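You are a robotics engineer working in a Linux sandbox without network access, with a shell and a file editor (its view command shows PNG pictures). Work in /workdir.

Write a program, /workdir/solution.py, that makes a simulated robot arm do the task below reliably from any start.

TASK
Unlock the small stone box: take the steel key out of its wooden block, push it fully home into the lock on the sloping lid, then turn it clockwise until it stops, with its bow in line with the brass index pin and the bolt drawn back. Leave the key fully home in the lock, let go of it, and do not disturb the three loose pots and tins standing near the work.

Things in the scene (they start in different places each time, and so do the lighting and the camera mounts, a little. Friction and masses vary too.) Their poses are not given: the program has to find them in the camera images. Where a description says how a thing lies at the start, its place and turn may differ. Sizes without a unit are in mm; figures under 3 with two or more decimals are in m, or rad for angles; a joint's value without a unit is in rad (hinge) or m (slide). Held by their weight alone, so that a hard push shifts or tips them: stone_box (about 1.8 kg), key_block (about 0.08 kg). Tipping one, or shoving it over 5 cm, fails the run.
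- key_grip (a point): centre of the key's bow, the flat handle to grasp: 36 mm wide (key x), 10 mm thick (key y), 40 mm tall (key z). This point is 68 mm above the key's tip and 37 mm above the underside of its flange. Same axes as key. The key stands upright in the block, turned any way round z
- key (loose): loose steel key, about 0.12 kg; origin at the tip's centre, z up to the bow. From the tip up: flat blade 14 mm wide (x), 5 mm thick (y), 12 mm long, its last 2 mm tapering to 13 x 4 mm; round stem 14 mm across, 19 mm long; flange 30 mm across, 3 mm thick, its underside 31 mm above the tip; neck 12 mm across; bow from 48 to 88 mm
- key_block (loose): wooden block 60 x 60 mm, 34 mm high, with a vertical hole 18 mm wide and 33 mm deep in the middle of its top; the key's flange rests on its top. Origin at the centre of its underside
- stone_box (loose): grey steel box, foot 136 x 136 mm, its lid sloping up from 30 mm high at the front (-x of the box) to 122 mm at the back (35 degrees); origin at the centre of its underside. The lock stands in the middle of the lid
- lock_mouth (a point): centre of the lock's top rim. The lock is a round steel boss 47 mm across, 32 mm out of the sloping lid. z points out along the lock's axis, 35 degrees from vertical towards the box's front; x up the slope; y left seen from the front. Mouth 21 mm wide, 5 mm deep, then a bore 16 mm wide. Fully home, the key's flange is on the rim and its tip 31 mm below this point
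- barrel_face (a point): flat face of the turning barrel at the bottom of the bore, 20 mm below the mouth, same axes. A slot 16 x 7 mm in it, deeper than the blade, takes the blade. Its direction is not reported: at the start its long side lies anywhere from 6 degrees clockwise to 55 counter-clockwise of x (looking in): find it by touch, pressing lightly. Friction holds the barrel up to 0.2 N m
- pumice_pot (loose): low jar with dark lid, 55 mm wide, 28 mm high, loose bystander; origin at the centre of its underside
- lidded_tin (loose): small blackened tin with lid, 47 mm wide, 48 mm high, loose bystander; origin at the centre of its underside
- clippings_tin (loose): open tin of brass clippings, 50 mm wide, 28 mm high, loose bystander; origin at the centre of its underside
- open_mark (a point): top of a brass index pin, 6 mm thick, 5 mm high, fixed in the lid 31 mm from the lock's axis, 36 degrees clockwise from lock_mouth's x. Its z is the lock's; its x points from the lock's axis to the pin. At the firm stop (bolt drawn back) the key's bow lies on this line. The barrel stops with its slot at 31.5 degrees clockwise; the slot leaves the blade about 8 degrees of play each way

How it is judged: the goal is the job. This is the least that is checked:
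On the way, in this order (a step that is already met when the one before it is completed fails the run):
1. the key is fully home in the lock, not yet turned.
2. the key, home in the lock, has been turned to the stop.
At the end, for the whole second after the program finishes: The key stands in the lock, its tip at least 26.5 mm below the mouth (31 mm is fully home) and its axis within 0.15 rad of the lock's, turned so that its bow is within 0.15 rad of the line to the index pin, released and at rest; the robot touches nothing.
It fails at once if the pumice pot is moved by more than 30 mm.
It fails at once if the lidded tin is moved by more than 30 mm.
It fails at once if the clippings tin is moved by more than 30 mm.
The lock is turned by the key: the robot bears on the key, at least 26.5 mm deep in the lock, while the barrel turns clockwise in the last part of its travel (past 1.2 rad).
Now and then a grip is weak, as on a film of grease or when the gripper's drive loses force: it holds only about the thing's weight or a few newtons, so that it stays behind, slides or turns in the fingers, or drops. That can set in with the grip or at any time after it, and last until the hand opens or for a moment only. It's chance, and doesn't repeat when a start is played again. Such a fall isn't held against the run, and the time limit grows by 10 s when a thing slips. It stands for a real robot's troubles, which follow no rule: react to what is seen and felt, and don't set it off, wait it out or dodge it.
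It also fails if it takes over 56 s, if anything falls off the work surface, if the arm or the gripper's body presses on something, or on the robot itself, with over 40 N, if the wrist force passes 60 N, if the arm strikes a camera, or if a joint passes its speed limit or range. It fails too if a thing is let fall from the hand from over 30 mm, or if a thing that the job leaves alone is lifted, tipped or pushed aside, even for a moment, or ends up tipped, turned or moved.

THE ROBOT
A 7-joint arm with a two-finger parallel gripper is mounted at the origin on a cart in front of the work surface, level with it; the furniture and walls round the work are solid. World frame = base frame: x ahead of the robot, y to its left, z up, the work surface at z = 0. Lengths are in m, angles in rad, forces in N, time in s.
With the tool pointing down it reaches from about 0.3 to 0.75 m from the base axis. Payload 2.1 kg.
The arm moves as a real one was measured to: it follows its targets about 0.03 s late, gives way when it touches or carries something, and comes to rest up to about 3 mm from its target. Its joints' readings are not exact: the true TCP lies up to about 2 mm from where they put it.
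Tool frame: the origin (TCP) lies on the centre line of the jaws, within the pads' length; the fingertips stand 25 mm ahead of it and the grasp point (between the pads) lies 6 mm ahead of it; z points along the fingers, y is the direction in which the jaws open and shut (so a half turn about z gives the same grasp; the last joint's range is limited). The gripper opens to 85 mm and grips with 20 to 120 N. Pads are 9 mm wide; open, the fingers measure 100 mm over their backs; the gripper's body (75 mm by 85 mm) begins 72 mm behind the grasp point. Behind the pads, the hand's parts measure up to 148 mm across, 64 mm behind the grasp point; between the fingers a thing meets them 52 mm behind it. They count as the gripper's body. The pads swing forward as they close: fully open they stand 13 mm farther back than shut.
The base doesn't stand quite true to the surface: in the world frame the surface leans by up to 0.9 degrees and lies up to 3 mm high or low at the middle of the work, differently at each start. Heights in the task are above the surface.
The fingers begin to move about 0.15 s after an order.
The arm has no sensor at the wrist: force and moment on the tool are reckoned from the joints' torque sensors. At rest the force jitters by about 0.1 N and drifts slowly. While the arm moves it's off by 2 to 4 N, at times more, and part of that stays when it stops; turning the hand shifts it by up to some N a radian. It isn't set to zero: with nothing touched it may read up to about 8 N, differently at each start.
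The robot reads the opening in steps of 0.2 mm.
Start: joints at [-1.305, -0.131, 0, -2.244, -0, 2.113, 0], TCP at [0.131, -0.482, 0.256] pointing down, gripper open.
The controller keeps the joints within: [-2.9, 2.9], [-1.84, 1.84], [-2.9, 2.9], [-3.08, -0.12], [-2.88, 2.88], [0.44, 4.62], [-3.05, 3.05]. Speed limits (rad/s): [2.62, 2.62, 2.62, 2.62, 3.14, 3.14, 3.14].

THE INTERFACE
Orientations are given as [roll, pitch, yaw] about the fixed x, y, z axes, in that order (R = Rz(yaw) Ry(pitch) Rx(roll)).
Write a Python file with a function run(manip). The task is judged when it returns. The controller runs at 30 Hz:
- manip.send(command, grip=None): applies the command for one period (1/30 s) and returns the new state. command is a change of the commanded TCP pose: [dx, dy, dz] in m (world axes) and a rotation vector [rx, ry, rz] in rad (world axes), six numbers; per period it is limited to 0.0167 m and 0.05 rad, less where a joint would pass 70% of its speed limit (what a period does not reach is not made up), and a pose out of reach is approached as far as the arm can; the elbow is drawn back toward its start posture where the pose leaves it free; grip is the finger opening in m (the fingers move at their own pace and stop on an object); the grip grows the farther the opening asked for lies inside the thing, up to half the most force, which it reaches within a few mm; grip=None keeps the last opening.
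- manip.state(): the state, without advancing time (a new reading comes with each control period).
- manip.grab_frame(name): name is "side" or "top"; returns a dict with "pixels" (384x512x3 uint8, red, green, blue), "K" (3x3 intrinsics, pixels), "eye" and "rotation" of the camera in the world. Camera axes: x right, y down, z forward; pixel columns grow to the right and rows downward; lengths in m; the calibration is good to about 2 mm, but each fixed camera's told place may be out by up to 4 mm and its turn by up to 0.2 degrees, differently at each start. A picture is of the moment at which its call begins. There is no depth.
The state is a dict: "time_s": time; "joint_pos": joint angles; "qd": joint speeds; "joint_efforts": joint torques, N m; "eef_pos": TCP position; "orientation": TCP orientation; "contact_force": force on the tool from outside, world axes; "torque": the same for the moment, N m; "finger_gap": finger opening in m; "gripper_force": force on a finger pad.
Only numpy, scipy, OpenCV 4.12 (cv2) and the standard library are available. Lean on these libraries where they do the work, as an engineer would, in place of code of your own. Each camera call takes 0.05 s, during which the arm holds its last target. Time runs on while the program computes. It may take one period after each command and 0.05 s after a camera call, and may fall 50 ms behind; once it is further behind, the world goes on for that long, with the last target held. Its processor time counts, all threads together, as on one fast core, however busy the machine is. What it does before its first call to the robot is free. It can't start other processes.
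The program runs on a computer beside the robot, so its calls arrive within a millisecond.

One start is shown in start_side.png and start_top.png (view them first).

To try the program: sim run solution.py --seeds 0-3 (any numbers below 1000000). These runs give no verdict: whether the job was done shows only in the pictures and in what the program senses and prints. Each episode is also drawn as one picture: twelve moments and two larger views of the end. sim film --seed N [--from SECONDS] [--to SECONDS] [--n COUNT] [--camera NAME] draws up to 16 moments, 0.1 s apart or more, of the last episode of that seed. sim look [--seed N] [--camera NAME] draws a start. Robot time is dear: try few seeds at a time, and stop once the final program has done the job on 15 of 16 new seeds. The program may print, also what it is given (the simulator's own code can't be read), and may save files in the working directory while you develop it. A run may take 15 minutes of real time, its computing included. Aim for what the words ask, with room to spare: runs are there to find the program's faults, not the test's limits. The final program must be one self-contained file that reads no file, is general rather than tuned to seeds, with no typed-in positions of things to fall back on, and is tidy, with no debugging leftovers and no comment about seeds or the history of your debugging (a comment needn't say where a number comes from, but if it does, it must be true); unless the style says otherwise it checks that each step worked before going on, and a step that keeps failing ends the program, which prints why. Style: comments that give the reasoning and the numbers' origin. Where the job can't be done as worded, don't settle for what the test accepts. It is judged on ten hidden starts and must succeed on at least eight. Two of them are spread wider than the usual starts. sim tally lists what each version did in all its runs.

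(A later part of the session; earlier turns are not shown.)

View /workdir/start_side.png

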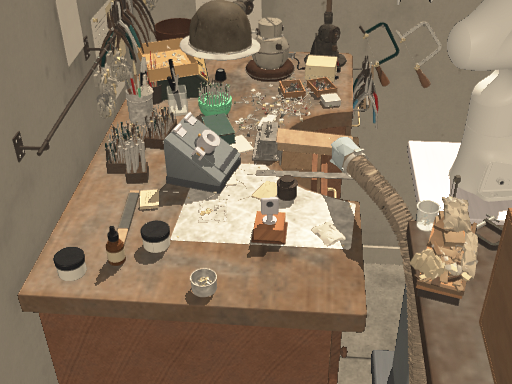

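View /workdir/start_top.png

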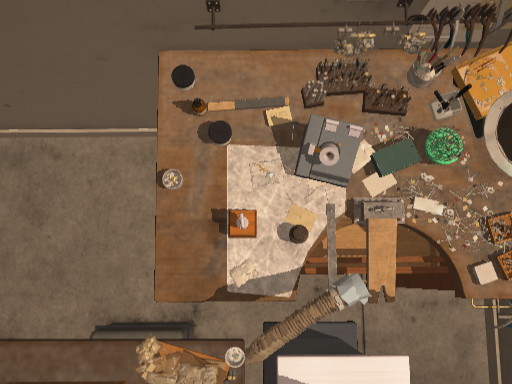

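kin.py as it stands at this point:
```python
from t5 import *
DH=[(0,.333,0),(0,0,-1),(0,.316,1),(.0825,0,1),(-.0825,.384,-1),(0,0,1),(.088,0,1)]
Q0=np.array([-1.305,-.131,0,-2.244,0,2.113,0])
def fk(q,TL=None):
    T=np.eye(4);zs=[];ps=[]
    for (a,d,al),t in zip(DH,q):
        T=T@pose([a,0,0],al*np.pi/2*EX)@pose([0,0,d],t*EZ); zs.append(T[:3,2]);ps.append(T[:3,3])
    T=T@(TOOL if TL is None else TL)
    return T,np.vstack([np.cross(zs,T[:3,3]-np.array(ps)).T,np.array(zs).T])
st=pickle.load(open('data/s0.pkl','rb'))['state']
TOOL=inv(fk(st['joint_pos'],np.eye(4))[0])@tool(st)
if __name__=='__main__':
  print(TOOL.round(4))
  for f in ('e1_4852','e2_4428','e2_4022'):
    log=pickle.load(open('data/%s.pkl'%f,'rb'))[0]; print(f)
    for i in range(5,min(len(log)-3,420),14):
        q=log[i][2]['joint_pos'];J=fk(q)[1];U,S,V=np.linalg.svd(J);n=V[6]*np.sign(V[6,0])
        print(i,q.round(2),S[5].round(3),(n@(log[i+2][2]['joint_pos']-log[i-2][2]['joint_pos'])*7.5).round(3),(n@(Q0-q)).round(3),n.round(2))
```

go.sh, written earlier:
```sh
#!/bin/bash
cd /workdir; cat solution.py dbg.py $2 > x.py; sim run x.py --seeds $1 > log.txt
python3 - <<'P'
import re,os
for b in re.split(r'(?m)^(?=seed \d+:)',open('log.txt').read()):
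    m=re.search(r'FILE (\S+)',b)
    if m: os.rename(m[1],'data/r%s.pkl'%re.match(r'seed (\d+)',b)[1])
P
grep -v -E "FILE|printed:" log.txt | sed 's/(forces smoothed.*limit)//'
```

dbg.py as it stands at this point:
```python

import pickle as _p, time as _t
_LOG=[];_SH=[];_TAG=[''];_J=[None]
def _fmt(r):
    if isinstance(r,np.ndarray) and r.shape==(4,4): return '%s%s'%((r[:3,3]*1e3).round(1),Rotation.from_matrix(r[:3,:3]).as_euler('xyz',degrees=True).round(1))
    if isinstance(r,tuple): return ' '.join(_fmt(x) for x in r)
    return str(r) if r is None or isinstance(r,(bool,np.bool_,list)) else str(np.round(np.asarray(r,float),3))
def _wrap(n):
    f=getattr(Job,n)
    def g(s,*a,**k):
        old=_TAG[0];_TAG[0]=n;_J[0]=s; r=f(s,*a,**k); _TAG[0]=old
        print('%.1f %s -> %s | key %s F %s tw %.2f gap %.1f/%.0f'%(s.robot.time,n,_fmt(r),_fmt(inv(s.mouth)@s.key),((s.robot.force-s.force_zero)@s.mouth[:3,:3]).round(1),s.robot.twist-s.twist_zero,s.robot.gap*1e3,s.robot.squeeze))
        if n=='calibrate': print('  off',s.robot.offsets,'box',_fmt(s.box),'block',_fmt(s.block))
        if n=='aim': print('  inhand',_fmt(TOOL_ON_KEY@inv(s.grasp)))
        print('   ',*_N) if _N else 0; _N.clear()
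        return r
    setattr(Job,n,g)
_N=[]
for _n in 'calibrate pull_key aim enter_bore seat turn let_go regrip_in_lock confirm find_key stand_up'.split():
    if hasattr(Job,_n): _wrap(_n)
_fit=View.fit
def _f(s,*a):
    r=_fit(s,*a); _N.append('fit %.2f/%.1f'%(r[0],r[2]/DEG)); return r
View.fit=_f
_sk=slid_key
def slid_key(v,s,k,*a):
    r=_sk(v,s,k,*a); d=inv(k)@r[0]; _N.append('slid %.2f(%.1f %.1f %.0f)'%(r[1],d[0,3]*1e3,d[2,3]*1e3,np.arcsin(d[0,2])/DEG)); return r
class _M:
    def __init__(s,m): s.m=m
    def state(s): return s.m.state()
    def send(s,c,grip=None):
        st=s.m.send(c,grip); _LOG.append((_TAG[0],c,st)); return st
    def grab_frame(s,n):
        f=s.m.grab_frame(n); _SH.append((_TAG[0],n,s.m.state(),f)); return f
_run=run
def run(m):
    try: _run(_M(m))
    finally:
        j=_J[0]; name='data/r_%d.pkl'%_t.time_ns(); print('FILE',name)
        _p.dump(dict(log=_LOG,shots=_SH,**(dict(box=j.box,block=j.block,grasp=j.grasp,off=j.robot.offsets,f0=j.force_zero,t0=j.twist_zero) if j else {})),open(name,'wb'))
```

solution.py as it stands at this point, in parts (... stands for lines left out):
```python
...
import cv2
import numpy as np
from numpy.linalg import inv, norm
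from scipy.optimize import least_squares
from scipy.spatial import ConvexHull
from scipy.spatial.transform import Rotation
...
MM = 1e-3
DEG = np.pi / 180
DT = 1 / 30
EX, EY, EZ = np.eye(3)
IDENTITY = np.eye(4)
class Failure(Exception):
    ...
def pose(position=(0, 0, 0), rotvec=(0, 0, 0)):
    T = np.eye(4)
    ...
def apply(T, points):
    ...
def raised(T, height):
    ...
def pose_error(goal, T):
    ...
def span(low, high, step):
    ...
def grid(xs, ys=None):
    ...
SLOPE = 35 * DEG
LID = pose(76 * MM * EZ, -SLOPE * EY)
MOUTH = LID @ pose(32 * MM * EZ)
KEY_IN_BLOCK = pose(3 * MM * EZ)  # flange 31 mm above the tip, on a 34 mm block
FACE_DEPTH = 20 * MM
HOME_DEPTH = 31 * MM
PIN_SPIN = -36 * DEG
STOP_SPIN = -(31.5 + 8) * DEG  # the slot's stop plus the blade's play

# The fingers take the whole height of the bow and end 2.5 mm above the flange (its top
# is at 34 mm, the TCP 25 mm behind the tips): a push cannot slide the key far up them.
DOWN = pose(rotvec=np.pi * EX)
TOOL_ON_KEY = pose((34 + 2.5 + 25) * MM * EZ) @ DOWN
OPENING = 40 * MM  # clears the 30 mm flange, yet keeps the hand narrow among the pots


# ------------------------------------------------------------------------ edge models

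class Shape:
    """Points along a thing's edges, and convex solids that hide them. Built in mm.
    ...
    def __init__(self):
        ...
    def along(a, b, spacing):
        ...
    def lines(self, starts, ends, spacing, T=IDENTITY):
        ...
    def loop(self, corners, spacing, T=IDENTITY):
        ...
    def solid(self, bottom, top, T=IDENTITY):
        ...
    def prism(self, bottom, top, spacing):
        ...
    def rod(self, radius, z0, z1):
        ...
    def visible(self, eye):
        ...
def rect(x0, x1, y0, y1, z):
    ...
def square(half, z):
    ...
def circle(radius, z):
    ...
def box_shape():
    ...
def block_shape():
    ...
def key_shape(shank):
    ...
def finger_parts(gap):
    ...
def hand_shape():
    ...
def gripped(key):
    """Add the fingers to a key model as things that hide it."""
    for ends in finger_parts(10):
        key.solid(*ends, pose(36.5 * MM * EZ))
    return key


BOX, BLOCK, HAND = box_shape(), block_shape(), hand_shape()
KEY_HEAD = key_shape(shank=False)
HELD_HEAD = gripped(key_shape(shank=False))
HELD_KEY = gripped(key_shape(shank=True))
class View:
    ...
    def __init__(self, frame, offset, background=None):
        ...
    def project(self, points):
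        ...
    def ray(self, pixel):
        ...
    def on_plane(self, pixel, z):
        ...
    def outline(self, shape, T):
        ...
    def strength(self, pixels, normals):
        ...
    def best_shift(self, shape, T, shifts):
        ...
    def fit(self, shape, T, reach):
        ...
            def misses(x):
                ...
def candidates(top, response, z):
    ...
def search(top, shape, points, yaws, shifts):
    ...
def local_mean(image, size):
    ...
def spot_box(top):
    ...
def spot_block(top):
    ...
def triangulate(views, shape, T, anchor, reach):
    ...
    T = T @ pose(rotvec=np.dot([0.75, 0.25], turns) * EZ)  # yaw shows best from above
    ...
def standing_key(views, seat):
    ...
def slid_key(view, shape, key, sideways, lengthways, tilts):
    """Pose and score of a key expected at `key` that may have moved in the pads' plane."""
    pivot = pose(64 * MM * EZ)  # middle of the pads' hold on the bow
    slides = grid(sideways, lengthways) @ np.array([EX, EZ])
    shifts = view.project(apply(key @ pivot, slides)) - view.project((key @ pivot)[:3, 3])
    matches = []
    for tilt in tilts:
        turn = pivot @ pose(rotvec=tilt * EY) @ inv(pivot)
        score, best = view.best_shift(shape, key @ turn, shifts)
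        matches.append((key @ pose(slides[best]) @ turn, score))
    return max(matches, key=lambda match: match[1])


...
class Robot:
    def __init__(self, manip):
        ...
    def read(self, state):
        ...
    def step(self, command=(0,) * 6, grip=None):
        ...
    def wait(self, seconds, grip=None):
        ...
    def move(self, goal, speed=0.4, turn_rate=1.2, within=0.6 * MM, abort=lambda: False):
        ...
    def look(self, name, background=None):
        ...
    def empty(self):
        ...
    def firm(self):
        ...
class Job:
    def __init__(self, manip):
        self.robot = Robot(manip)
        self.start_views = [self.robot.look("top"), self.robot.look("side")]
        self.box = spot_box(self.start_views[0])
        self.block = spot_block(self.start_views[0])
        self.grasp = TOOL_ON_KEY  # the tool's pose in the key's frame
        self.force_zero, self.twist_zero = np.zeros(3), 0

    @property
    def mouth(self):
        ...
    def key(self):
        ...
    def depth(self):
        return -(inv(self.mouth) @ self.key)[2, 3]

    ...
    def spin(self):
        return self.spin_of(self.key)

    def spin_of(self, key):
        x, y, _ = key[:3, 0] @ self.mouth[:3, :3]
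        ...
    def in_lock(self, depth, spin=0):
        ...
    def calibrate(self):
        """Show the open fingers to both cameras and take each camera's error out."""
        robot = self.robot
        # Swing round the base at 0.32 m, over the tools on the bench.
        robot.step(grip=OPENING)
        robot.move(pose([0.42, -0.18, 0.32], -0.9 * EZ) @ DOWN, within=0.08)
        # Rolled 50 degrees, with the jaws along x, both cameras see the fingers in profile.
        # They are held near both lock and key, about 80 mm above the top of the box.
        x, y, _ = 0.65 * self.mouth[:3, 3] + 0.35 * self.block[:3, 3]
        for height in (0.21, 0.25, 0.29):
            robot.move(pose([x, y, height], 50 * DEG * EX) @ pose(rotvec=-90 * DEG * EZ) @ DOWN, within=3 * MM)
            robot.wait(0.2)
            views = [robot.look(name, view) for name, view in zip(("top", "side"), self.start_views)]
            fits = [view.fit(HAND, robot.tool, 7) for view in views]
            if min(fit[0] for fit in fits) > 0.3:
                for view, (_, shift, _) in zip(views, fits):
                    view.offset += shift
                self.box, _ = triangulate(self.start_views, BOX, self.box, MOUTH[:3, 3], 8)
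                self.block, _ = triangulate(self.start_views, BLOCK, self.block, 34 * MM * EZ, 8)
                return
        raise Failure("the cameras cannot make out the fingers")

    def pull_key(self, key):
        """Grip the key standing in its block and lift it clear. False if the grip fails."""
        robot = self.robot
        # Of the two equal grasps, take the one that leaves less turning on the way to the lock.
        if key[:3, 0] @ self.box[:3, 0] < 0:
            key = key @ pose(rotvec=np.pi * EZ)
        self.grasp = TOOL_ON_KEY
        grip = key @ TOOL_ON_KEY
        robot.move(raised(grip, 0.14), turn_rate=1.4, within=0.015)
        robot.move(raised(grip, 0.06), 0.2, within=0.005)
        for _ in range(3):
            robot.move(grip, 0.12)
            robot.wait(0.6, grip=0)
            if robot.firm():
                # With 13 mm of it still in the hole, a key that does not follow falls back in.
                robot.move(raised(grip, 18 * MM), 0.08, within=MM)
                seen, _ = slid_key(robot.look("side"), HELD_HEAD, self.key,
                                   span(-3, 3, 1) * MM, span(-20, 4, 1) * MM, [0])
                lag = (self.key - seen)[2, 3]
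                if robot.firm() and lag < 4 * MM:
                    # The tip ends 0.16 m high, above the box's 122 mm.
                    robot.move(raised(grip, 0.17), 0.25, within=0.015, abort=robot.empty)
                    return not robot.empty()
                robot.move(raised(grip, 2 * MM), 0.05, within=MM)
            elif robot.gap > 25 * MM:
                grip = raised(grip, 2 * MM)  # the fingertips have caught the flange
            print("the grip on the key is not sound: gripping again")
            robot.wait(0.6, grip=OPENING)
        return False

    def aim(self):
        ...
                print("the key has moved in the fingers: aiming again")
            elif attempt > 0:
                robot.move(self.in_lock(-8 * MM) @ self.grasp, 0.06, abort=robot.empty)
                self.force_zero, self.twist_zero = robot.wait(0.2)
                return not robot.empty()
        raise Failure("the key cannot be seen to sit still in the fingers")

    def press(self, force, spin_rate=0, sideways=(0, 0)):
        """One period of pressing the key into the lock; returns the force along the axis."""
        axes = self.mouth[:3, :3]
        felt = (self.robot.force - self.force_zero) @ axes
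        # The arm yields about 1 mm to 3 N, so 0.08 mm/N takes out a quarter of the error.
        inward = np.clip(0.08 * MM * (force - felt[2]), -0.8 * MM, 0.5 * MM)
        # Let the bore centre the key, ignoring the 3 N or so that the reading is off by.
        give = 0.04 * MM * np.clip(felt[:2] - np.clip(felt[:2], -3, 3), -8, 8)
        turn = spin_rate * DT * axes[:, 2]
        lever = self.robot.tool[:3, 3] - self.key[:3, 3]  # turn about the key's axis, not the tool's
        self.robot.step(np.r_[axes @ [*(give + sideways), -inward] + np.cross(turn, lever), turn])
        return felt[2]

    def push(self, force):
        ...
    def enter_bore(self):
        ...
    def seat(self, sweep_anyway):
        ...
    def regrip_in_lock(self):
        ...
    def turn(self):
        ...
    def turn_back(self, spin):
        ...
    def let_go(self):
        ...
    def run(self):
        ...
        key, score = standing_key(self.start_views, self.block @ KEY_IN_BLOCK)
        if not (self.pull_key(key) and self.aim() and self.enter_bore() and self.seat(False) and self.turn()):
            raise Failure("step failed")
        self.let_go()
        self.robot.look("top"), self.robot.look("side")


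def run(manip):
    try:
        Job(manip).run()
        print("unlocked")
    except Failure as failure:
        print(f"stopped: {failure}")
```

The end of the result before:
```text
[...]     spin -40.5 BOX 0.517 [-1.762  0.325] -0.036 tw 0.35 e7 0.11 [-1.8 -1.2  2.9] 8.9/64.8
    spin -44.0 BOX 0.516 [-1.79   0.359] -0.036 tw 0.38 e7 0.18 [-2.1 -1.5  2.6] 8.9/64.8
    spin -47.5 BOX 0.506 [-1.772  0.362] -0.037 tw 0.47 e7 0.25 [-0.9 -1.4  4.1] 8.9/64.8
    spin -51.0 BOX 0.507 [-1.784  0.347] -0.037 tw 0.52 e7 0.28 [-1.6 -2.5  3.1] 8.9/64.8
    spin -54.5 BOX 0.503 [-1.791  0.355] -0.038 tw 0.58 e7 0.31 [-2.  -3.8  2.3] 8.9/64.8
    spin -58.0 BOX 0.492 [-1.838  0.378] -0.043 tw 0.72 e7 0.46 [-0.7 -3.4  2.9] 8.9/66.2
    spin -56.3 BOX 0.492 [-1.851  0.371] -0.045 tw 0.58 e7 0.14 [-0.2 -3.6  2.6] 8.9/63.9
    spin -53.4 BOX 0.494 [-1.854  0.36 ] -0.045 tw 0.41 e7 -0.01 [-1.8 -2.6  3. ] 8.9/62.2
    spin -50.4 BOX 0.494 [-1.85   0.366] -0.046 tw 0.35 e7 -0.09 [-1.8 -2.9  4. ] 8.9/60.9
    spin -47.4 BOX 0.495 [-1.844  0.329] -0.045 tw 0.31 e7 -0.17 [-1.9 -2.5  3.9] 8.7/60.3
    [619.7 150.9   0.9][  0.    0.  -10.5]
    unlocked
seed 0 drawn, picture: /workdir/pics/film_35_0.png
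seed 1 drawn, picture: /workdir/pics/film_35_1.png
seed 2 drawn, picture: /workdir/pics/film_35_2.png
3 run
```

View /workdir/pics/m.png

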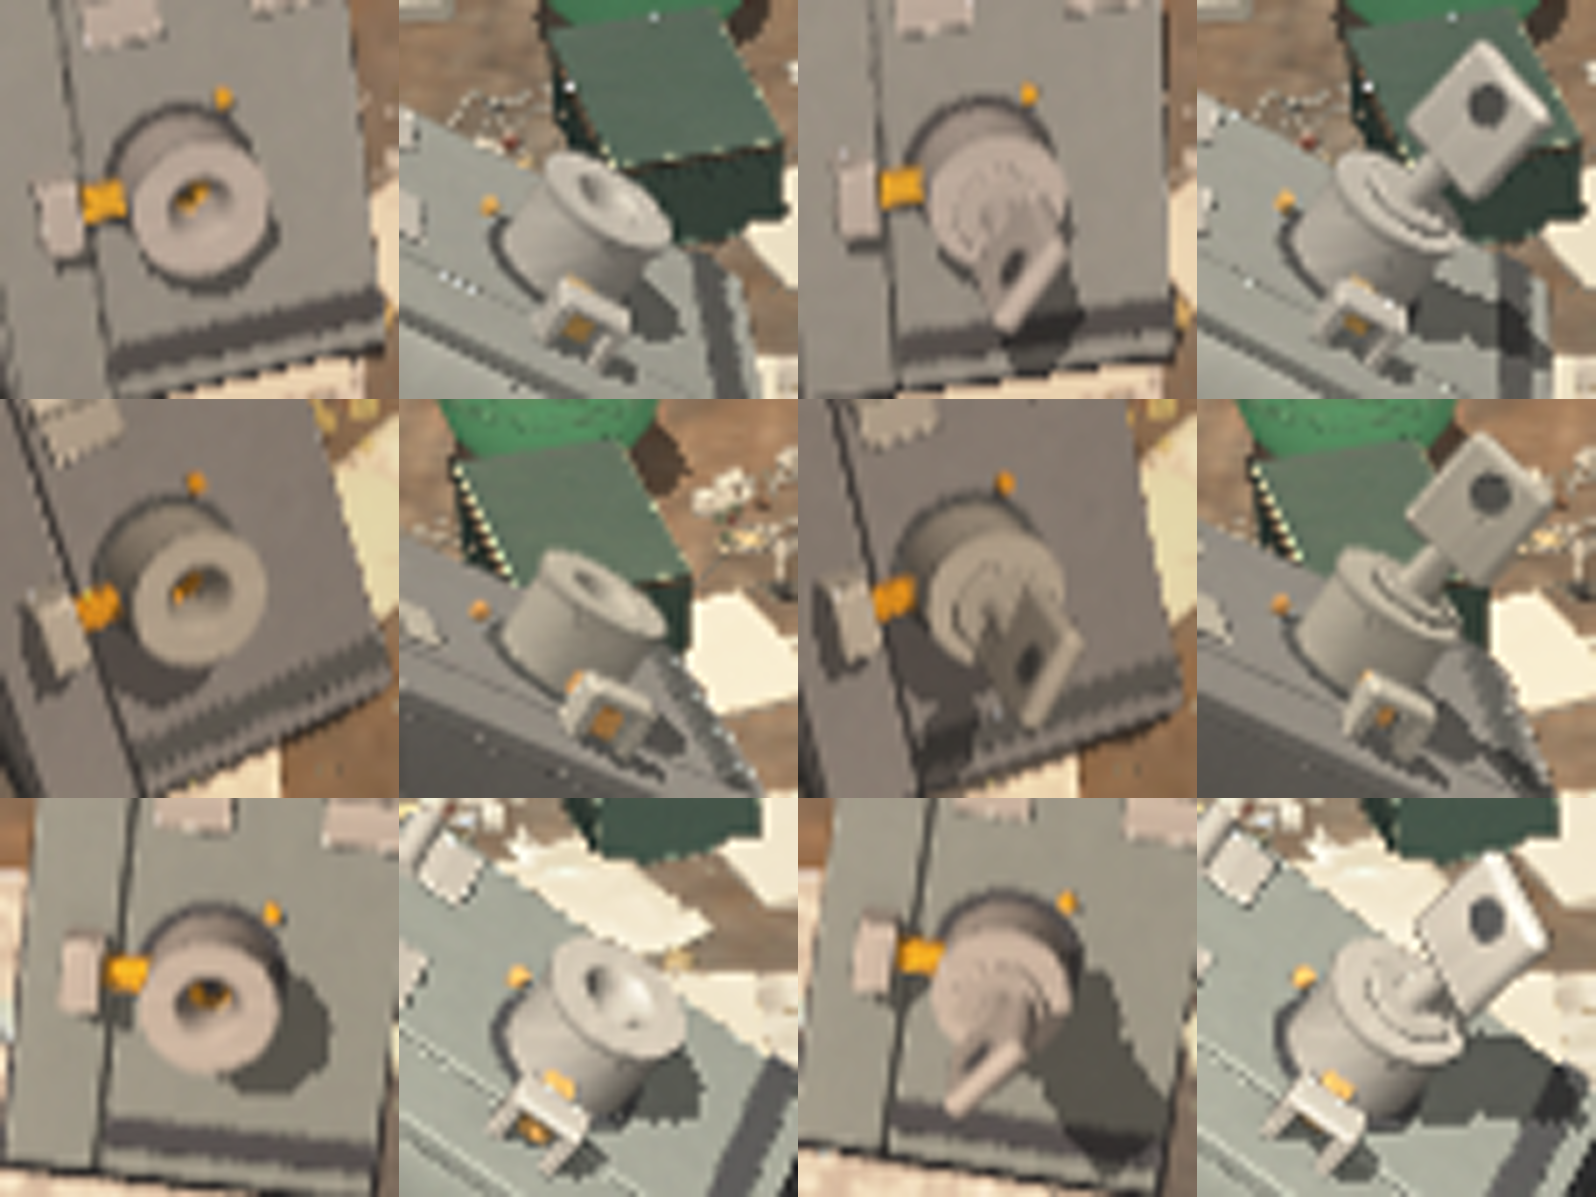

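```bash
cd /workdir; python3 - <<'E'
t=open('solution.py').read()
a=t.index("# The fingers take the whole"); b=t.index("OPENING =")
t=t[:a]+'''# The fingertips, 25 mm ahead of the TCP, end 3 mm above the foot of the bow. Any lower and
# the pads would close on the round neck, which is thicker, and the key could twist in them.
FINGERTIPS = 51 * MM
DOWN = pose(rotvec=np.pi * EX)
TOOL_ON_KEY = pose((FINGERTIPS + 25 * MM) * EZ) @ DOWN
'''+t[b:]
t=t.replace("pose(36.5 * MM * EZ)","pose(FINGERTIPS * EZ)").replace("pivot = pose(64 * MM","pivot = pose(70 * MM")
t=t.replace("# clears the 30 mm flange, yet keeps","# ample for the 10 mm bow, yet keeps")
t=t.replace('''            elif robot.gap > 25 * MM:
                grip = raised(grip, 2 * MM)  # the fingertips have caught the flange
''','')
t=t.replace('''        return -(inv(self.mouth) @ self.key)[2, 3]
''','''        """Reckoned from the tip's height, which a box sliding on the bench does not change."""
        return (self.mouth - self.key)[2, 3] / np.cos(SLOPE)
''')
t=t.replace('''        return self.spin_of(self.key)

    def spin_of(self, key):
        x, y, _ = key[:3, 0]''','''        x, y, _ = self.key[:3, 0]''')
t=t.replace('''                self.block, _ = tri''','''                self.side_yaw_bias = self.start_views[1].fit(BOX, self.box, 2)[2]
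                self.block, _ = tri''')
t=t.replace('''        self.force_zero, self.twist_zero = np.zeros(3), 0
''','''        self.force_zero, self.twist_zero = np.zeros(3), 0
        self.side_yaw_bias = 0  # how the side camera alone misjudges the box's yaw
''')
a=t.index("    def press("); b=t.index("def run(manip)")
t=t[:a]+'''    def track_box(self):
        """Follow the box, which slides under a few newtons, with the side camera; returns the view."""
        view = self.robot.look("side")
        _, shift, turn = view.fit(BOX, self.box, 4)
        before = self.mouth[:3, 3]
        after = view.on_plane(view.project(before) + shift, before[2])
        self.box = pose(after - before) @ self.box @ pose(rotvec=(turn - self.side_yaw_bias) * EZ)
        return view

    def track_slide(self):
        """A push can move the fingers down the key instead of the key down the lock: look."""
        view = self.robot.look("side", self.start_views[1])
        sideways = span(-3, 3, 1) * MM
        _, score = slid_key(view, HELD_HEAD, self.key, sideways, span(-2, 2, 1) * MM, [0])
        seen, slid_score = slid_key(view, HELD_HEAD, self.key, sideways, span(3, 30, 1) * MM, [0])
        if slid_score > score + 0.02:
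            print("the key has slid up in the fingers")
            self.grasp = pose(-(inv(self.key) @ seen)[2, 3] * EZ) @ self.grasp

    def nudge(self, shift=(0, 0, 0), spin_rate=0):
        """One period of shifting the key (world axes) and spinning it about its own axis."""
        turn = spin_rate * DT * self.mouth[:3, 2]
        lever = (self.robot.tool - self.key)[:3, 3]
        self.robot.step(np.r_[shift + np.cross(turn, lever), turn])

    def press(self, force, spin_rate=0, sideways=(0, 0)):
        """One period of pressing the key along the lock's axis; returns the force felt."""
        axes = self.mouth[:3, :3]
        felt = (self.robot.force - self.force_zero) @ axes[:, 2]
        # The arm yields about 1 mm to 3 N, so 0.11 mm/N takes out a third of the error.
        inward = np.clip(0.11 * MM * (force - felt), -0.8 * MM, 0.5 * MM)
        self.nudge(axes @ [*sideways, -inward], spin_rate)
        return felt

    def push(self, force):
        """Press until the key has stood still for 0.25 s under most of the force."""
        depths = []
        for _ in range(round(5 / DT)):
            felt = self.press(force)
            depths.append(self.depth)
            stalled = len(depths) > 8 and depths[-1] - depths[-9] < 0.3 * MM and felt > 0.7 * force
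            if stalled or self.robot.empty():
                return

    def feel_for_bore(self, force):
        """Slide the tip along a spiral until it sinks off the rim or the step in the mouth."""
        # The bore leaves the blade 1.2 mm along x and 2.6 mm along y, hence the oval.
        angles = span(0, 7 * np.pi, 2 * np.pi * DT)
        spiral = np.c_[1.3 * np.cos(angles), 2 * np.sin(angles)] * MM * angles[:, None] / (2 * np.pi)
        path = np.vstack([spiral, np.linspace(spiral[-1], 0, 12)])
        caught = self.depth
        for sideways in np.diff(path, axis=0):
            self.press(force, sideways=sideways)
            if self.depth > caught + 4 * MM:
                return

    def feel_for_slot(self, force, end, wobble):
        """Spin the blade on the barrel's face towards `end`. True if it sinks on the way."""
        start, direction = self.depth, np.sign(end - self.spin)
        for time in span(0, 5, DT):
            sunk = self.depth - start
            if sunk > 3.5 * MM or direction * (end - self.spin) < 0:
                break
            phase = 3 * np.pi * time
            circling = wobble * 3 * np.pi * DT * np.array([np.cos(phase), np.cos(1.5 * phase)])
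            self.press(force, direction * (8 if sunk > 1.8 * MM else 22) * DEG, circling)
        return sunk > 3.5 * MM

    def insert(self):
        """Push the key fully home; the depth at which it stalls tells what is in its way."""
        # The slot lies between -6 and 55 degrees and takes the blade within 8 of that, so
        # sweeps between 0 and 58 find it and cannot turn the barrel towards its stop.
        end, sweeps = 58 * DEG, 0
        for attempt in range(9):
            force = 4 + 0.5 * attempt  # lightly at first: about 6 N along the axis slides the box
            self.push(force)
            if self.robot.empty():
                return False
            self.track_slide()
            if self.depth > HOME_DEPTH - 2.5 * MM:
                return True
            if self.depth < FACE_DEPTH - 2.5 * MM:
                self.feel_for_bore(force - 1)
            elif self.depth < FACE_DEPTH + 4 * MM:
                if not self.feel_for_slot(force, end, min(sweeps, 2) * MM):
                    end, sweeps = 58 * DEG - end, sweeps + 1
            else:  # the blade rubs in the slot: ease it both ways within its play
                for rate in np.repeat([-20, 20, 20, -20], 6) * DEG:
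                    self.press(force + 2, rate)
        raise Failure(f"the key will not go home: it sticks {self.depth / MM:.0f} mm deep")

    def bear_down(self, force):
        """Lean on the key straight downwards, which holds it home and the box on the bench."""
        for _ in range(round(0.6 / DT)):
            felt = (self.robot.force - self.force_zero)[2]
            self.nudge(np.clip(0.08 * MM * (felt - force), -0.6 * MM, 0.6 * MM) * EZ)

    def spin_to(self, spin, rate):
        """Spin the key while the grip lasts."""
        periods = int(abs(spin - self.spin) / (rate * DT)) + 1
        rate = (spin - self.spin) / (periods * DT)
        for _ in range(periods):
            self.nudge(spin_rate=rate)
            if not self.robot.firm():
                return

    def turn(self):
        """Turn the key clockwise. True if it meets the stop, about where it should."""
        robot = self.robot
        self.bear_down(10)
        self.track_box()
        sunk_fingers = self.depth - HOME_DEPTH + (TOOL_ON_KEY - self.grasp)[2, 3]
        if sunk_fingers > 5 * MM or not robot.firm():
            return False
        self.spin_to(STOP_SPIN + 5 * DEG, 40 * DEG)
        running, box = robot.wait(0.1)[1], None
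        # The stop shows as a rise in torque, or else as the box starting to turn with the key.
        for _ in range(20):
            self.track_box()
            if box is None or self.spin > STOP_SPIN + 3 * DEG:
                box = self.box
            if not robot.firm() or self.spin < STOP_SPIN - 15 * DEG:
                break
            if self.spin < STOP_SPIN and (robot.twist - running > 0.25 or pose_error(box, self.box)[5] > 0.7 * DEG):
                return True
            self.spin_to(self.spin - 2 * DEG, 20 * DEG)
            robot.step()
        return False

    def release(self):
        self.bear_down(2)
        self.robot.wait(0.6, grip=OPENING)

    def regrip(self):
        """Take a fresh grip on the key, which the lock holds meanwhile."""
        print("the key has slipped in the fingers: gripping it again in the lock")
        self.release()
        self.track_box()
        self.grasp = TOOL_ON_KEY
        self.robot.move(self.in_lock(HOME_DEPTH - MM, max(self.spin, STOP_SPIN + 8 * DEG)) @ self.grasp, 0.05)
        self.force_zero, _ = self.robot.wait(0.2)
        self.robot.wait(0.6, grip=0)

    def let_go(self):
        """Line the bow up with the pin, within the slot's play, release it and draw back."""
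        self.spin_to(min(PIN_SPIN, self.spin + 9 * DEG), 20 * DEG)
        self.release()
        self.robot.move(pose(0.09 * self.mouth[:3, 2]) @ self.robot.tool, 0.1, within=0.01)

    def run(self):
        self.calibrate()
        key, score = standing_key(self.start_views, self.block @ KEY_IN_BLOCK)
        if not (self.pull_key(key) and self.aim() and self.insert()):
            raise Failure("step failed")
        for _ in range(3):
            if self.turn():
                break
            self.regrip()
        self.let_go()
        self.robot.look("top"), self.robot.look("side")


'''+t[b:]
open('solution.py','w').write(t)
t=open('dbg.py').read()
t=t.replace("enter_bore seat turn let_go regrip_in_lock","push feel_for_bore feel_for_slot insert turn let_go regrip")
t=t.replace("    try: _run(_M(m))\n","""    try:
        _run(_M(m)); _after()
""")
t+='''
def _after():
    j=_J[0]; r=j.robot; print('END %.1f'%r.time); _TAG[0]='after'
    if r.time>52: return
    r.move(raised(r.tool,.05),within=.02); r.move(pose([.45,-.15,.3])@DOWN,within=.04); r.wait(.1); r.look('top'); r.look('side')
'''
open('dbg.py','w').write(t)
E
cat > ksim.py <<'E'
import kin
from solution import *
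class Fake:
    def __init__(s): s.q=kin.Q0.copy(); s.t=0; s.Q=[]; s.lost=0
    def state(s):
        T=kin.fk(s.q)[0]; return dict(time_s=s.t,eef_pos=T[:3,3],orientation=Rotation.from_matrix(T[:3,:3]).as_euler('xyz'),contact_force=np.zeros(3),torque=np.zeros(3),finger_gap=.008,gripper_force=60,joint_pos=s.q)
    def send(s,c,grip=None):
        T,J=kin.fk(s.q); G=pose(rotvec=c[3:])@T; G[:3,3]=T[:3,3]+c[:3]
        n=np.linalg.svd(J)[2][6]; q=s.q-n*n[2]*s.q[2]*.7/30
        for _ in range(3):
            T,J=kin.fk(q); q=np.clip(q+J.T@np.linalg.solve(J@J.T+1e-4*np.eye(6),pose_error(G,T)),LO,HI)
        k=max(1,(abs(q-s.q)*30/(.7*np.array([2.62]*4+[3.14]*3))).max()); s.q=s.q+(q-s.q)/k; s.t+=DT; s.Q.append(s.q); return s.state()
LO=np.array([-2.9,-1.84,-2.9,-3.08,-2.88,.44,-3.05]);HI=np.array([2.9,1.84,2.9,-.12,2.88,4.62,3.05])
def one(i):
    g=np.random.default_rng(i); b=g.uniform([.5,-.02,-35],[.68,.28,35]); k=g.uniform([.35,.15,-90],[.6,.42,90])
    if i==0: b=np.array([.615,.151,-8]);k=np.array([.488,.267,70])
    f=Fake(); r=Robot(f); M=pose([b[0],b[1],0],b[2]*DEG*EZ)@MOUTH; K=pose([k[0],k[1],0],(k[2]+b[2])*DEG*EZ)@TOOL_ON_KEY
    try:
        r.move(pose([0.42, -0.18, 0.32], -0.9 * EZ) @ DOWN, within=0.08); x,y,_=.65*M[:3,3]+.35*K[:3,3]
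        r.move(pose([x, y, .21], 50 * DEG * EX) @ pose(rotvec=-90 * DEG * EZ) @ DOWN, within=3 * MM)
        r.move(raised(K,.14),within=.015); r.move(K,.12); r.wait(1.5); r.move(raised(K,.17),.25,within=.015)
        L=lambda d,s=0:M@pose(-d*EZ,s*DEG*EZ)@TOOL_ON_KEY
        t0=f.t; r.move(L(-.07),.3,1,.025); r.move(L(-.045),.15,.7); r.wait(.5); r.move(L(-.02),.1); t1=f.t;r.wait(.5); n=len(f.Q); r.move(L(.02),.015); r.move(L(.02,58),.1,.4); r.move(L(.031,58),.015); r.move(L(.031,-45),.1,.7)
    except Failure as e: return '%s %s FAIL %s'%(b.round(2),k.round(2),f.q.round(2))
    Q=np.array(f.Q); m=np.minimum(Q-LO,HI-Q).min(0)
    return '%s margin %.2f j%d t %.1f vmax %.1f %s'%(b.round(2),m.min(),m.argmin()+1,t1-t0,abs(np.diff(Q[n:],axis=0)).max()*30,f.q.round(1))
if __name__=='__main__':
    np.set_printoptions(suppress=True)
    from multiprocessing import Pool
    print('\n'.join(Pool(4).map(one,range(48))))
E
OMP_NUM_THREADS=1 python3 ksim.py; ./go.sh 1-4
```

```text
[ 0.62  0.15 -8.  ] margin 0.50 j4 t 3.3 vmax 0.7 [ 0.2  0.2 -0.  -2.4 -1.4  2.9  2.4]
[  0.59   0.27 -24.91] margin 0.42 j7 t 2.6 vmax 0.7 [ 0.7  0.3 -0.1 -2.2 -1.   2.5  2.6]
[ 0.55  0.07 22.  ] margin 0.15 j4 t 3.1 vmax 0.4 [ 1.7 -0.4 -1.5 -2.7  1.2  3.4 -0.7]
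[ 0.52  0.05 21.09] margin 0.07 j4 t 2.7 vmax 0.4 [ 1.4 -0.4 -1.2 -2.8  0.9  3.4 -0.5]
[ 0.67  0.13 33.34] margin 0.51 j7 t 3.2 vmax 0.7 [ 0.3  0.3 -0.1 -2.2  1.3  2.9 -0.8]
[0.64 0.22 1.07] margin 0.52 j4 t 2.8 vmax 0.7 [ 0.4  0.3 -0.1 -2.2 -1.2  3.   2.2]
[ 0.6   0.08 -9.17] margin 0.39 j4 t 3.2 vmax 0.7 [ 0.1  0.1 -0.  -2.4 -1.5  3.   2.5]
[ 0.61  0.25 19.3 ] margin 0.45 j4 t 3.3 vmax 0.7 [ 0.5  0.2 -0.2 -2.3 -1.1  3.3  1.9]
[  0.56   0.28 -12.69] margin 0.45 j7 t 2.7 vmax 0.7 [ 0.6  0.2 -0.  -2.3 -1.2  2.7  2.6]
[0.66 0.07 7.22] margin 0.46 j4 t 3.5 vmax 0.4 [ 0.1  0.2  0.2 -2.4  1.1  3.3 -0.3]
[ 0.67  0.04 22.99] margin 0.46 j4 t 3.5 vmax 0.7 [ 0.2  0.2 -0.1 -2.3  1.3  2.9 -0.8]
[0.52 0.13 7.1 ] margin 0.10 j4 t 3.4 vmax 0.7 [ 0.2 -0.   0.3 -2.8  0.7  3.4  0.4]
[  0.55   0.26 -21.75] margin 0.36 j7 t 3.0 vmax 0.7 [ 0.7  0.2 -0.  -2.3 -1.1  2.6  2.7]
[ 0.66  0.24 21.77] [ 0.42  0.17 80.36] FAIL [-1.43 -1.84  1.05 -2.36  1.51  0.98  3.05]
[ 0.65  0.09 14.19] margin 0.47 j4 t 2.9 vmax 0.7 [ 0.3  0.2 -0.1 -2.3  1.4  3.1 -0.6]
[  0.62   0.22 -10.89] margin 0.59 j4 t 3.3 vmax 0.7 [ 0.5  0.2 -0.1 -2.3 -1.2  2.8  2.4]
[  0.6    0.11 -28.41] margin 0.32 j7 t 3.6 vmax 0.7 [ 0.3  0.1 -0.  -2.4 -1.2  2.7  2.6]
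[0.65 0.03 4.04] margin 0.42 j4 t 2.8 vmax 0.7 [ 0.2  0.2 -0.  -2.3  1.4  3.2 -0.5]
[  0.57   0.2  -15.34] margin 0.45 j7 t 2.9 vmax 0.7 [ 0.4  0.1 -0.  -2.4 -1.3  2.8  2.6]
[  0.58   0.26 -15.83] margin 0.46 j7 t 2.9 vmax 0.7 [ 0.6  0.2 -0.  -2.3 -1.1  2.7  2.6]
[  0.55   0.12 -26.48] margin 0.36 j7 t 3.4 vmax 0.7 [ 0.3  0.  -0.  -2.5 -1.2  2.7  2.7]
[ 0.64  0.16 14.69] [ 0.37  0.32 86.55] FAIL [-1.2  -1.84  1.05 -2.23  1.57  0.99  3.05]
[  0.57   0.04 -28.8 ] margin 0.40 j7 t 3.6 vmax 0.7 [ 0.1  0.  -0.  -2.5 -1.3  2.8  2.6]
[  0.62   0.17 -25.99] margin 0.48 j7 t 3.3 vmax 0.7 [ 0.5  0.2 -0.1 -2.2 -1.1  2.6  2.6]
[0.56 0.1  5.23] margin 0.20 j4 t 2.8 vmax 0.7 [-1.6 -0.1  1.7 -2.8 -0.2  3.4  1.1]
[  0.53  -0.02 -19.84] margin 0.18 j4 t 3.1 vmax 0.7 [-0.1 -0.1 -0.  -2.6 -1.7  3.   2.7]
[  0.59   0.05 -30.27] margin 0.42 j7 t 3.0 vmax 0.7 [ 0.2  0.1 -0.  -2.5 -1.3  2.7  2.6]
[  0.63   0.07 -26.52] margin 0.51 j7 t 3.2 vmax 0.7 [ 0.2  0.2 -0.  -2.3 -1.2  2.8  2.5]
[ 0.65  0.25 18.6 ] margin 0.33 j4 t 2.9 vmax 0.5 [ 0.5  0.3 -0.1 -2.4 -0.1  3.3  0.9]
[0.51 0.13 1.35] margin 0.14 j4 t 3.5 vmax 0.7 [ 0.2 -0.1 -0.  -2.6 -1.8  3.1  2.7]
[  0.54   0.11 -28.54] margin 0.34 j7 t 3.3 vmax 0.7 [ 0.3 -0.  -0.  -2.5 -1.2  2.7  2.7]
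[ 0.66  0.   12.09] margin 0.45 j4 t 3.6 vmax 0.7 [ 0.2  0.2 -0.1 -2.3  1.4  3.1 -0.7]
[ 0.53  0.15 -8.6 ] margin 0.26 j4 t 3.6 vmax 0.7 [ 0.3 -0.   0.  -2.6 -1.5  2.9  2.6]
[ 0.58  0.15 28.57] margin 0.30 j4 t 2.8 vmax 0.6 [ 2.2 -0.3 -1.8 -2.5  1.3  3.3 -0.7]
[  0.5    0.24 -18.01] margin 0.32 j7 t 3.0 vmax 0.7 [ 0.6  0.  -0.  -2.5 -1.2  2.6  2.7]
[ 0.56  0.12 30.45] margin 0.24 j7 t 3.6 vmax 0.7 [ 0.3  0.  -0.1 -2.5  1.6  3.  -1. ]
[ 0.53  0.1  27.57] margin 0.15 j4 t 3.0 vmax 0.4 [ 1.7 -0.4 -1.4 -2.7  1.2  3.4 -0.8]
[  0.63   0.18 -30.17] margin 0.45 j7 t 2.6 vmax 0.7 [ 0.5  0.3 -0.1 -2.2 -1.   2.6  2.6]
[ 0.59  0.05 15.43] margin 0.26 j4 t 3.6 vmax 0.5 [ 2.  -0.4 -1.7 -2.5  1.4  3.5 -0.8]
[  0.59   0.14 -25.49] margin 0.43 j7 t 3.1 vmax 0.7 [ 0.4  0.1 -0.  -2.4 -1.2  2.7  2.6]
[ 0.63  0.19 30.93] [ 0.36  0.34 76.03] FAIL [-1.18 -1.84  1.05 -2.21  1.58  0.99  3.05]
[  0.67   0.21 -26.18] margin 0.58 j7 t 2.8 vmax 0.7 [ 0.5  0.4 -0.1 -2.  -1.   2.6  2.5]
[ 0.64  0.11 25.1 ] [ 0.52  0.18 85.61] FAIL [ 0.43  0.08 -0.11 -2.09  0.    2.16  3.05]
[  0.62  -0.01 -33.6 ] margin 0.49 j7 t 3.1 vmax 0.7 [ 0.1  0.1 -0.  -2.4 -1.3  2.8  2.6]
[ 0.52  0.06 -6.6 ] margin 0.08 j4 t 3.2 vmax 0.5 [-1.  -0.2  1.3 -2.9  0.1  3.4  1.1]
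[ 0.6   0.14 18.46] margin 0.37 j4 t 3.0 vmax 0.7 [ 0.4  0.2  0.  -2.4  1.7  3.2 -0.8]
[  0.66   0.   -15.92] margin 0.58 j4 t 3.5 vmax 0.7 [ 0.   0.2 -0.1 -2.3 -1.3  3.   2.3]
[ 0.63  0.21 -2.44] margin 0.60 j4 t 3.0 vmax 0.7 [ 0.4  0.2 -0.1 -2.3 -1.3  3.   2.3]
seed 1: ran (54.25 s, 1.28 s of it while the program computed)
  peaks : {'wrist_N': 12.09, 'joint_speed': 0.73}
    3.7 calibrate -> None | key [ 70.8 148.6  22.1][ -36.9   28.6 -137.7] F [-5.3 -4.5 -4.5] tw 0.22 gap 39.9/0
      off {'top': array([-1.98195782,  1.42549175]), 'side': array([ 0.48454376, -0.81360617])} box [614.9  29.5  -1.1][ 0.   0.  23.4] block [558.4 284.7  -1.6][ 0.   0.  62.5]
        fit 0.48/-4.3 fit 0.55/-3.6 fit 0.58/-0.5 fit 0.53/-0.9 fit 0.53/-0.4 fit 0.63/2.4 fit 0.58/3.0
    8.8 pull_key -> True | key [ 90.  256.4   9.7][-23.9  26.4 -45. ] F [ 1.4 -0.3 -2.1] tw 0.15 gap 8.4/58
        fit 0.61/-0.7 fit 0.55/0.4 slid 0.45(-1.0 1.0 0)
    12.8 aim -> True | key [0.  1.  8.2][ 0.1 -0.   0. ] F [ 0.2 -0.1 -0.1] tw 0.00 gap 8.4/58
      inhand [-2.6 -0.   1.4][-0.  0.  0.]
        slid 0.37(-2.0 2.0 0) slid 0.37(-3.0 1.5 0) slid 0.38(-0.3 -0.6 0) slid 0.39(-0.0 -0.0 0) slid 0.39(-0.0 -0.0 0) slid 0.39(-0.3 -0.0 0)
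    15.2 push -> None | key [ -0.4   1.  -21.2][ 0.2 -0.1 -0. ] F [-1.3  0.8  4.6] tw -0.02 gap 8.4/59
    16.9 feel_for_slot -> True | key [ -0.5   1.4 -24.8][ 0.3 -0.1 34.4] F [-2.6  1.5 -1. ] tw 0.22 gap 8.4/58
        slid 0.36(0.0 1.0 -0) slid 0.35(3.0 20.0 -0)
    17.6 push -> None | key [ -0.3   1.1 -32.3][ 0.2 -0.2 34.6] F [-3.   2.4  4. ] tw 0.24 gap 8.4/59
    the key has slid up in the fingers
    21.6 feel_for_bore -> None | key [  1.6   1.1 -15.5][ 0.  -0.4 34.6] F [-2.2  1.2  3.7] tw 0.08 gap 8.4/59
        slid 0.30(3.0 2.0 0) slid 0.38(3.0 19.0 0)
    21.9 push -> None | key [  1.6   1.1 -15.5][ 0.1 -0.3 34.6] F [-2.1  1.3  4.4] tw 0.09 gap 8.4/59
    25.8 feel_for_bore -> None | key [  2.7   0.8 -16.4][-0.  -0.4 34.6] F [0.1 3.3 4.6] tw 0.20 gap 8.4/59
        slid 0.39(3.0 1.0 0) slid 0.35(3.0 3.0 0)
    26.1 push -> None | key [  2.7   0.8 -16.4][ 0.  -0.4 34.6] F [-0.1  3.3  4.5] tw 0.22 gap 8.4/59
    30.1 feel_for_bore -> None | key [  4.1   0.7 -17.4][-0.1 -0.5 34.6] F [0.  2.7 5.4] tw 0.18 gap 8.4/59
        slid 0.38(3.0 -0.0 0) slid 0.34(3.0 3.0 0)
    30.4 push -> None | key [  4.1   0.7 -17.4][-0.1 -0.5 34.6] F [0.  2.7 5.4] tw 0.19 gap 8.4/59
    34.3 feel_for_bore -> None | key [  4.    0.9 -17.3][-0.1 -0.5 34.6] F [-0.9  2.6  5.7] tw 0.18 gap 8.4/59
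        slid 0.38(3.0 -0.0 -0) slid 0.34(3.0 3.0 -0)
    34.6 push -> None | key [  4.    0.9 -17.3][-0.  -0.5 34.6] F [-0.8  2.5  6.1] tw 0.16 gap 8.4/59
    38.6 feel_for_bore -> None | key [  4.5   0.7 -17.7][-0.1 -0.6 34.6] F [0.3 2.6 5.8] tw 0.12 gap 8.4/59
        slid 0.38(3.0 -0.0 0) slid 0.34(3.0 3.0 0)
    38.9 push -> None | key [  4.5   0.7 -17.7][-0.1 -0.5 34.6] F [0.7 2.5 6. ] tw 0.12 gap 8.4/59
    42.8 feel_for_bore -> None | key [  4.6   0.6 -17.8][-0.1 -0.6 34.6] F [-0.2  3.4  6.6] tw 0.21 gap 8.4/59
        slid 0.38(3.0 0.0 0) slid 0.34(3.0 3.0 0)
    43.1 push -> None | key [  4.6   0.6 -17.8][-0.1 -0.5 34.6] F [-0.3  3.3  6.7] tw 0.25 gap 8.4/59
    47.1 feel_for_bore -> None | key [  4.9   0.7 -18.1][-0.2 -0.6 34.6] F [0.7 2.5 7. ] tw 0.14 gap 8.4/59
        slid 0.38(3.0 -0.0 -0) slid 0.34(3.0 3.0 -0)
    47.4 push -> None | key [  4.9   0.6 -18.1][-0.1 -0.6 34.6] F [0.6 2.4 7.1] tw 0.14 gap 8.4/59
    51.3 feel_for_bore -> None | key [  4.9   0.8 -18. ][-0.1 -0.6 34.6] F [1.9 2.2 7.5] tw 0.08 gap 8.4/59
        slid 0.37(3.0 -0.0 0) slid 0.33(3.0 3.0 0)
    stopped: the key will not go home: it sticks 15 mm deep
    END 51.3
seed 2: ran (53.06 s, 1.26 s of it while the program computed)
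  peaks : {'wrist_N': 9.94, 'joint_speed': 0.76}
    3.8 calibrate -> None | key [-6.2 91.3 72.9][ -50.5   42.5 -119.9] F [-2.4 -2.6 -4.3] tw 0.42 gap 39.9/0
      off {'top': array([ 0.22116904, -1.43621169]), 'side': array([-3.26432405,  3.57348847])} box [615.2 150.7   1.7][ 0.   0.  -7.9] block [487.9 267.4   1.5][0.  0.  1.1]
        fit 0.50/-3.9 fit 0.54/-6.2 fit 0.63/0.0 fit 0.56/0.4 fit 0.56/0.2 fit 0.67/1.3 fit 0.61/0.6
    9.9 pull_key -> True | key [-66.5  98.2 120.5][33.  12.5 71.5] F [-5.   0.9 -3.7] tw -0.03 gap 8.2/58
        fit 0.62/-10.9 fit 0.56/4.1 slid 0.53(-3.0 -2.0 -0)
    14.2 aim -> True | key [1.  1.2 8. ][ 0.1 -0.   0.1] F [0.2 0.1 0.1] tw 0.02 gap 8.2/58
      inhand [-0.4  0.   1.6][ 0.  0. -0.]
        slid 0.43(-1.0 1.0 -0) slid 0.43(-1.5 1.5 -0) slid 0.43(0.0 0.9 -0) slid 0.48(0.0 0.0 0) slid 0.48(0.0 0.0 0) slid 0.49(0.6 -0.3 0)
    15.6 push -> None | key [ 0.8  0.5 -5.1][ 0.  -0.1  0. ] F [-0.1  0.6  4.2] tw 0.03 gap 8.2/58
    17.8 feel_for_bore -> None | key [-0.1  1.3 -8.7][0.  0.1 0.1] F [-2.8 -2.1  1.1] tw -0.03 gap 8.2/58
        slid 0.39(0.0 -0.0 0) slid 0.36(-1.0 11.0 0)
    19.1 push -> None | key [  0.3   2.3 -17.7][-0.1  0.1  0. ] F [-2.1 -0.3  4. ] tw 0.02 gap 8.2/58
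    19.6 feel_for_slot -> True | key [  0.7   2.  -21.8][-0.1  0.1  8.8] F [-2.2 -0.7  2.1] tw -0.02 gap 8.2/58
        slid 0.37(0.0 1.0 0) slid 0.31(0.0 3.0 0)
    20.7 push -> None | key [  1.5   2.1 -32.4][-0.1  0.   9.1] F [-2.6 -1.8  4.7] tw -0.06 gap 8.2/59
    the key has slid up in the fingers
    24.7 feel_for_bore -> None | key [  3.    5.6 -11.3][ 0.2 -0.3  9.1] F [ 1.4 -0.   4.1] tw 0.11 gap 8.2/58
        slid 0.23(-0.0 -2.0 -0) slid 0.31(-3.0 23.0 -0)
    25.0 push -> None | key [  3.1   5.6 -11.4][ 0.2 -0.3  9.1] F [ 1.  -0.   5.5] tw 0.08 gap 8.2/58
    28.9 feel_for_bore -> None | key [  4.1   5.5 -12.4][ 0.2 -0.4  9.1] F [2.  0.2 5. ] tw 0.10 gap 8.2/58
        slid 0.29(-3.0 1.0 -0) slid 0.29(-3.0 15.0 -0)
    29.2 push -> None | key [  4.2   5.5 -12.4][ 0.2 -0.4  9.1] F [ 1.6 -0.   6. ] tw 0.08 gap 8.2/58
    33.2 feel_for_bore -> None | key [  5.    5.2 -13.1][ 0.1 -0.5  9.1] F [0.9 0.7 5.5] tw -0.06 gap 8.2/58
        slid 0.33(-3.0 1.0 -0) slid 0.30(-3.0 3.0 -0)
    33.5 push -> None | key [  5.1   5.2 -13.2][ 0.1 -0.5  9.1] F [0.5 0.2 6.6] tw -0.06 gap 8.2/58
    37.4 feel_for_bore -> None | key [  5.6   5.3 -13.6][ 0.1 -0.6  9.1] F [2.1 1.2 6. ] tw 0.03 gap 8.2/58
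        slid 0.28(-3.0 1.0 0) slid 0.30(-3.0 17.0 0)
    37.7 push -> None | key [  5.6   5.3 -13.6][ 0.1 -0.5  9.1] F [1.9 0.9 7.1] tw 0.04 gap 8.2/58
    41.7 feel_for_bore -> None | key [  6.1   5.5 -14. ][ 0.2 -0.6  9.1] F [1.4 0.8 6.6] tw -0.07 gap 8.2/58
        slid 0.31(-3.0 0.0 -0) slid 0.30(-3.0 16.0 -0)
    42.0 push -> None | key [  6.2   5.6 -14.1][ 0.2 -0.6  9.1] F [0.9 0.5 7.6] tw -0.08 gap 8.2/59
    45.9 feel_for_bore -> None | key [  6.5   5.6 -14.4][ 0.1 -0.7  9.1] F [2.4 0.8 6.8] tw -0.01 gap 8.2/58
        slid 0.30(-3.0 -0.0 -0) slid 0.31(-3.0 16.0 -0)
    46.2 push -> None | key [  6.6   5.6 -14.4][ 0.1 -0.6  9.1] F [2.2 0.4 8. ] tw -0.01 gap 8.2/59
    50.2 feel_for_bore -> None | key [  7.1   6.  -14.8][ 0.2 -0.7  9.1] F [2.7 1.4 7.5] tw -0.01 gap 8.2/59
        slid 0.29(-3.0 1.0 0) slid 0.30(-3.0 16.0 0)
    stopped: the key will not go home: it sticks 10 mm deep
    END 50.2
seed 3: ran (28.73 s, 1.28 s of it while the program computed)
  peaks : {'wrist_N': 9.56, 'joint_speed': 0.74}
    3.7 calibrate -> None | key [ -1.5 121.6  72.1][ -44.1   35.1 -128.6] F [ 0.9 -0.7 -0.4] tw 0.03 gap 39.9/0
      off {'top': array([1.2305711 , 0.08122438]), 'side': array([ 0.2446764 , -2.00629271])} box [ 6.308e+02  8.910e+01 -4.000e-01][0.  0.  7.7] block [442.8 256.6  -5.6][ 0.   0.  72.6]
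        fit 0.44/-6.2 fit 0.52/-4.4 fit 0.58/0.3 fit 0.56/-2.0 fit 0.56/-1.7 fit 0.67/0.5 fit 0.61/0.6
    9.1 pull_key -> True | key [-87.7 191.8 130.1][-11.1  33.4 -19.6] F [ 0.6  1.3 -0.2] tw 0.04 gap 8.4/58
        fit 0.60/-1.9 fit 0.57/-6.7 slid 0.38(0.0 1.0 -0)
    14.0 aim -> True | key [-0.2 -0.8  8.1][-0.1  0.  -0. ] F [ 0.1  0.1 -0. ] tw -0.00 gap 8.4/58
      inhand [-0.3 -0.   1.4][-0.  0.  0.]
        slid 0.42(-0.0 2.0 0) slid 0.42(-0.0 1.5 0) slid 0.43(-0.6 -0.0 0) slid 0.44(0.0 -0.0 0) slid 0.44(0.0 -0.0 0) slid 0.45(0.3 -0.6 0)
    16.6 push -> None | key [ -1.5   0.1 -20.8][ 0.   0.1 -0. ] F [-1.7 -1.1  5.4] tw -0.06 gap 8.4/59
    17.9 feel_for_slot -> True | key [ -1.7   0.3 -24.5][ 0.2  0.1 24.8] F [ 0.1  0.6 -0.3] tw 0.01 gap 8.4/58
        slid 0.41(-2.0 1.0 0) slid 0.37(-0.0 3.0 0)
    18.6 push -> None | key [ -1.    0.5 -32.1][ 0.2  0.  25. ] F [-0.6 -1.6  4.3] tw -0.09 gap 8.4/59
    18.6 insert -> True | key [ -1.    0.5 -32.1][ 0.2  0.  25. ] F [-0.6 -1.6  4.3] tw -0.09 gap 8.4/59
        slid 0.34(-2.0 0.0 0) slid 0.33(3.0 21.0 0)
    22.7 turn -> True | key [ -2.2   1.2 -32.3][  0.8   0.3 -49. ] F [3.7 0.8 6. ] tw 0.33 gap 8.4/57
        fit 0.52/-1.7 fit 0.51/-2.2 fit 0.51/-1.8 fit 0.51/-1.8 fit 0.52/-1.7 fit 0.51/-1.7 fit 0.51/-1.7 fit 0.51/-1.5 fit 0.49/-2.5 fit 0.50/-2.1
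    26.1 let_go -> None | key [-0.5 -0.2 47.7][  0.5   0.2 -40.2] F [2.  0.8 0.5] tw 0.03 gap 39.9/0
    unlocked
    END 26.1
seed 4: ran (27.55 s, 1.3 s of it while the program computed)
  peaks : {'wrist_N': 9.26, 'joint_speed': 0.77}
    3.8 calibrate -> None | key [-45.8  73.4 101.2][ -52.8   45.5 -116.6] F [-4.7 -0.8  0.8] tw 0.27 gap 39.9/0
      off {'top': array([-0.60379286,  2.14479647]), 'side': array([-1.23629938,  1.23440711])} box [622.7 178.3   2. ][  0.    0.  -13.7] block [402.6 281.8   4.2][ 0.   0.  82.1]
        fit 0.49/-5.6 fit 0.52/-4.3 fit 0.66/0.2 fit 0.61/0.4 fit 0.60/0.2 fit 0.67/-1.9 fit 0.57/-2.1
    9.1 pull_key -> True | key [-142.8   49.   178.3][ 2.5 35.   4.5] F [ 0.1 -1.4  0.3] tw 0.04 gap 8.2/60
        fit 0.62/-1.2 fit 0.55/7.1 slid 0.45(-2.0 1.0 -0)
    13.1 aim -> True | key [0.5 1.6 7.9][ 0.1 -0.   0. ] F [0.  0.1 0.1] tw -0.00 gap 8.2/60
      inhand [-2.  -0.  -0.3][-0.  0. -0.]
        slid 0.51(-2.0 1.0 0) slid 0.50(-1.5 1.5 0) slid 0.51(0.0 -0.0 0) slid 0.53(0.0 -1.0 0) slid 0.53(-0.0 -1.5 0) slid 0.53(-0.0 -0.3 0)
    15.5 push -> None | key [  0.3   1.1 -19.1][ 0.1 -0.1  0. ] F [ 0.2 -0.6  3.3] tw 0.04 gap 8.2/60
    16.6 feel_for_slot -> True | key [ -0.2   1.2 -22.7][ 0.2 -0.  21.8] F [ 1.   1.8 -0.2] tw -0.02 gap 8.2/60
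        slid 0.47(0.0 1.0 -0) slid 0.40(0.0 3.0 -0)
    17.4 push -> None | key [  0.1   1.5 -30.2][ 0.2 -0.1 22.1] F [-0.   0.4  4.1] tw -0.03 gap 8.2/60
    17.4 insert -> True | key [  0.1   1.5 -30.2][ 0.2 -0.1 22.1] F [-0.   0.4  4.1] tw -0.03 gap 8.2/60
        slid 0.35(-1.0 -2.0 0) slid 0.30(-1.0 9.0 0)
    21.8 turn -> True | key [  0.6   1.9 -30.4][  0.9   0.4 -52.9] F [-0.1  1.3  7.6] tw 0.55 gap 8.2/62
        fit 0.53/0.4 fit 0.54/-1.1 fit 0.55/0.2 fit 0.55/0.2 fit 0.55/0.1 fit 0.55/0.3 fit 0.55/0.2 fit 0.55/0.1 fit 0.55/0.2 fit 0.56/0.2 fit 0.55/-0.0 fit 0.55/-0.1
    24.5 let_go -> None | key [ 0.3  1.2 51.4][  0.9   0.4 -44.2] F [-2.7  0.4 -0.3] tw 0.16 gap 39.9/0
    unlocked
    END 24.5
seed 1 drawn, picture: /workdir/pics/film_39_1.png
seed 2 drawn, picture: /workdir/pics/film_39_2.png
seed 3 drawn, picture: /workdir/pics/film_39_3.png
seed 4 drawn, picture: /workdir/pics/film_39_4.png
4 run
```

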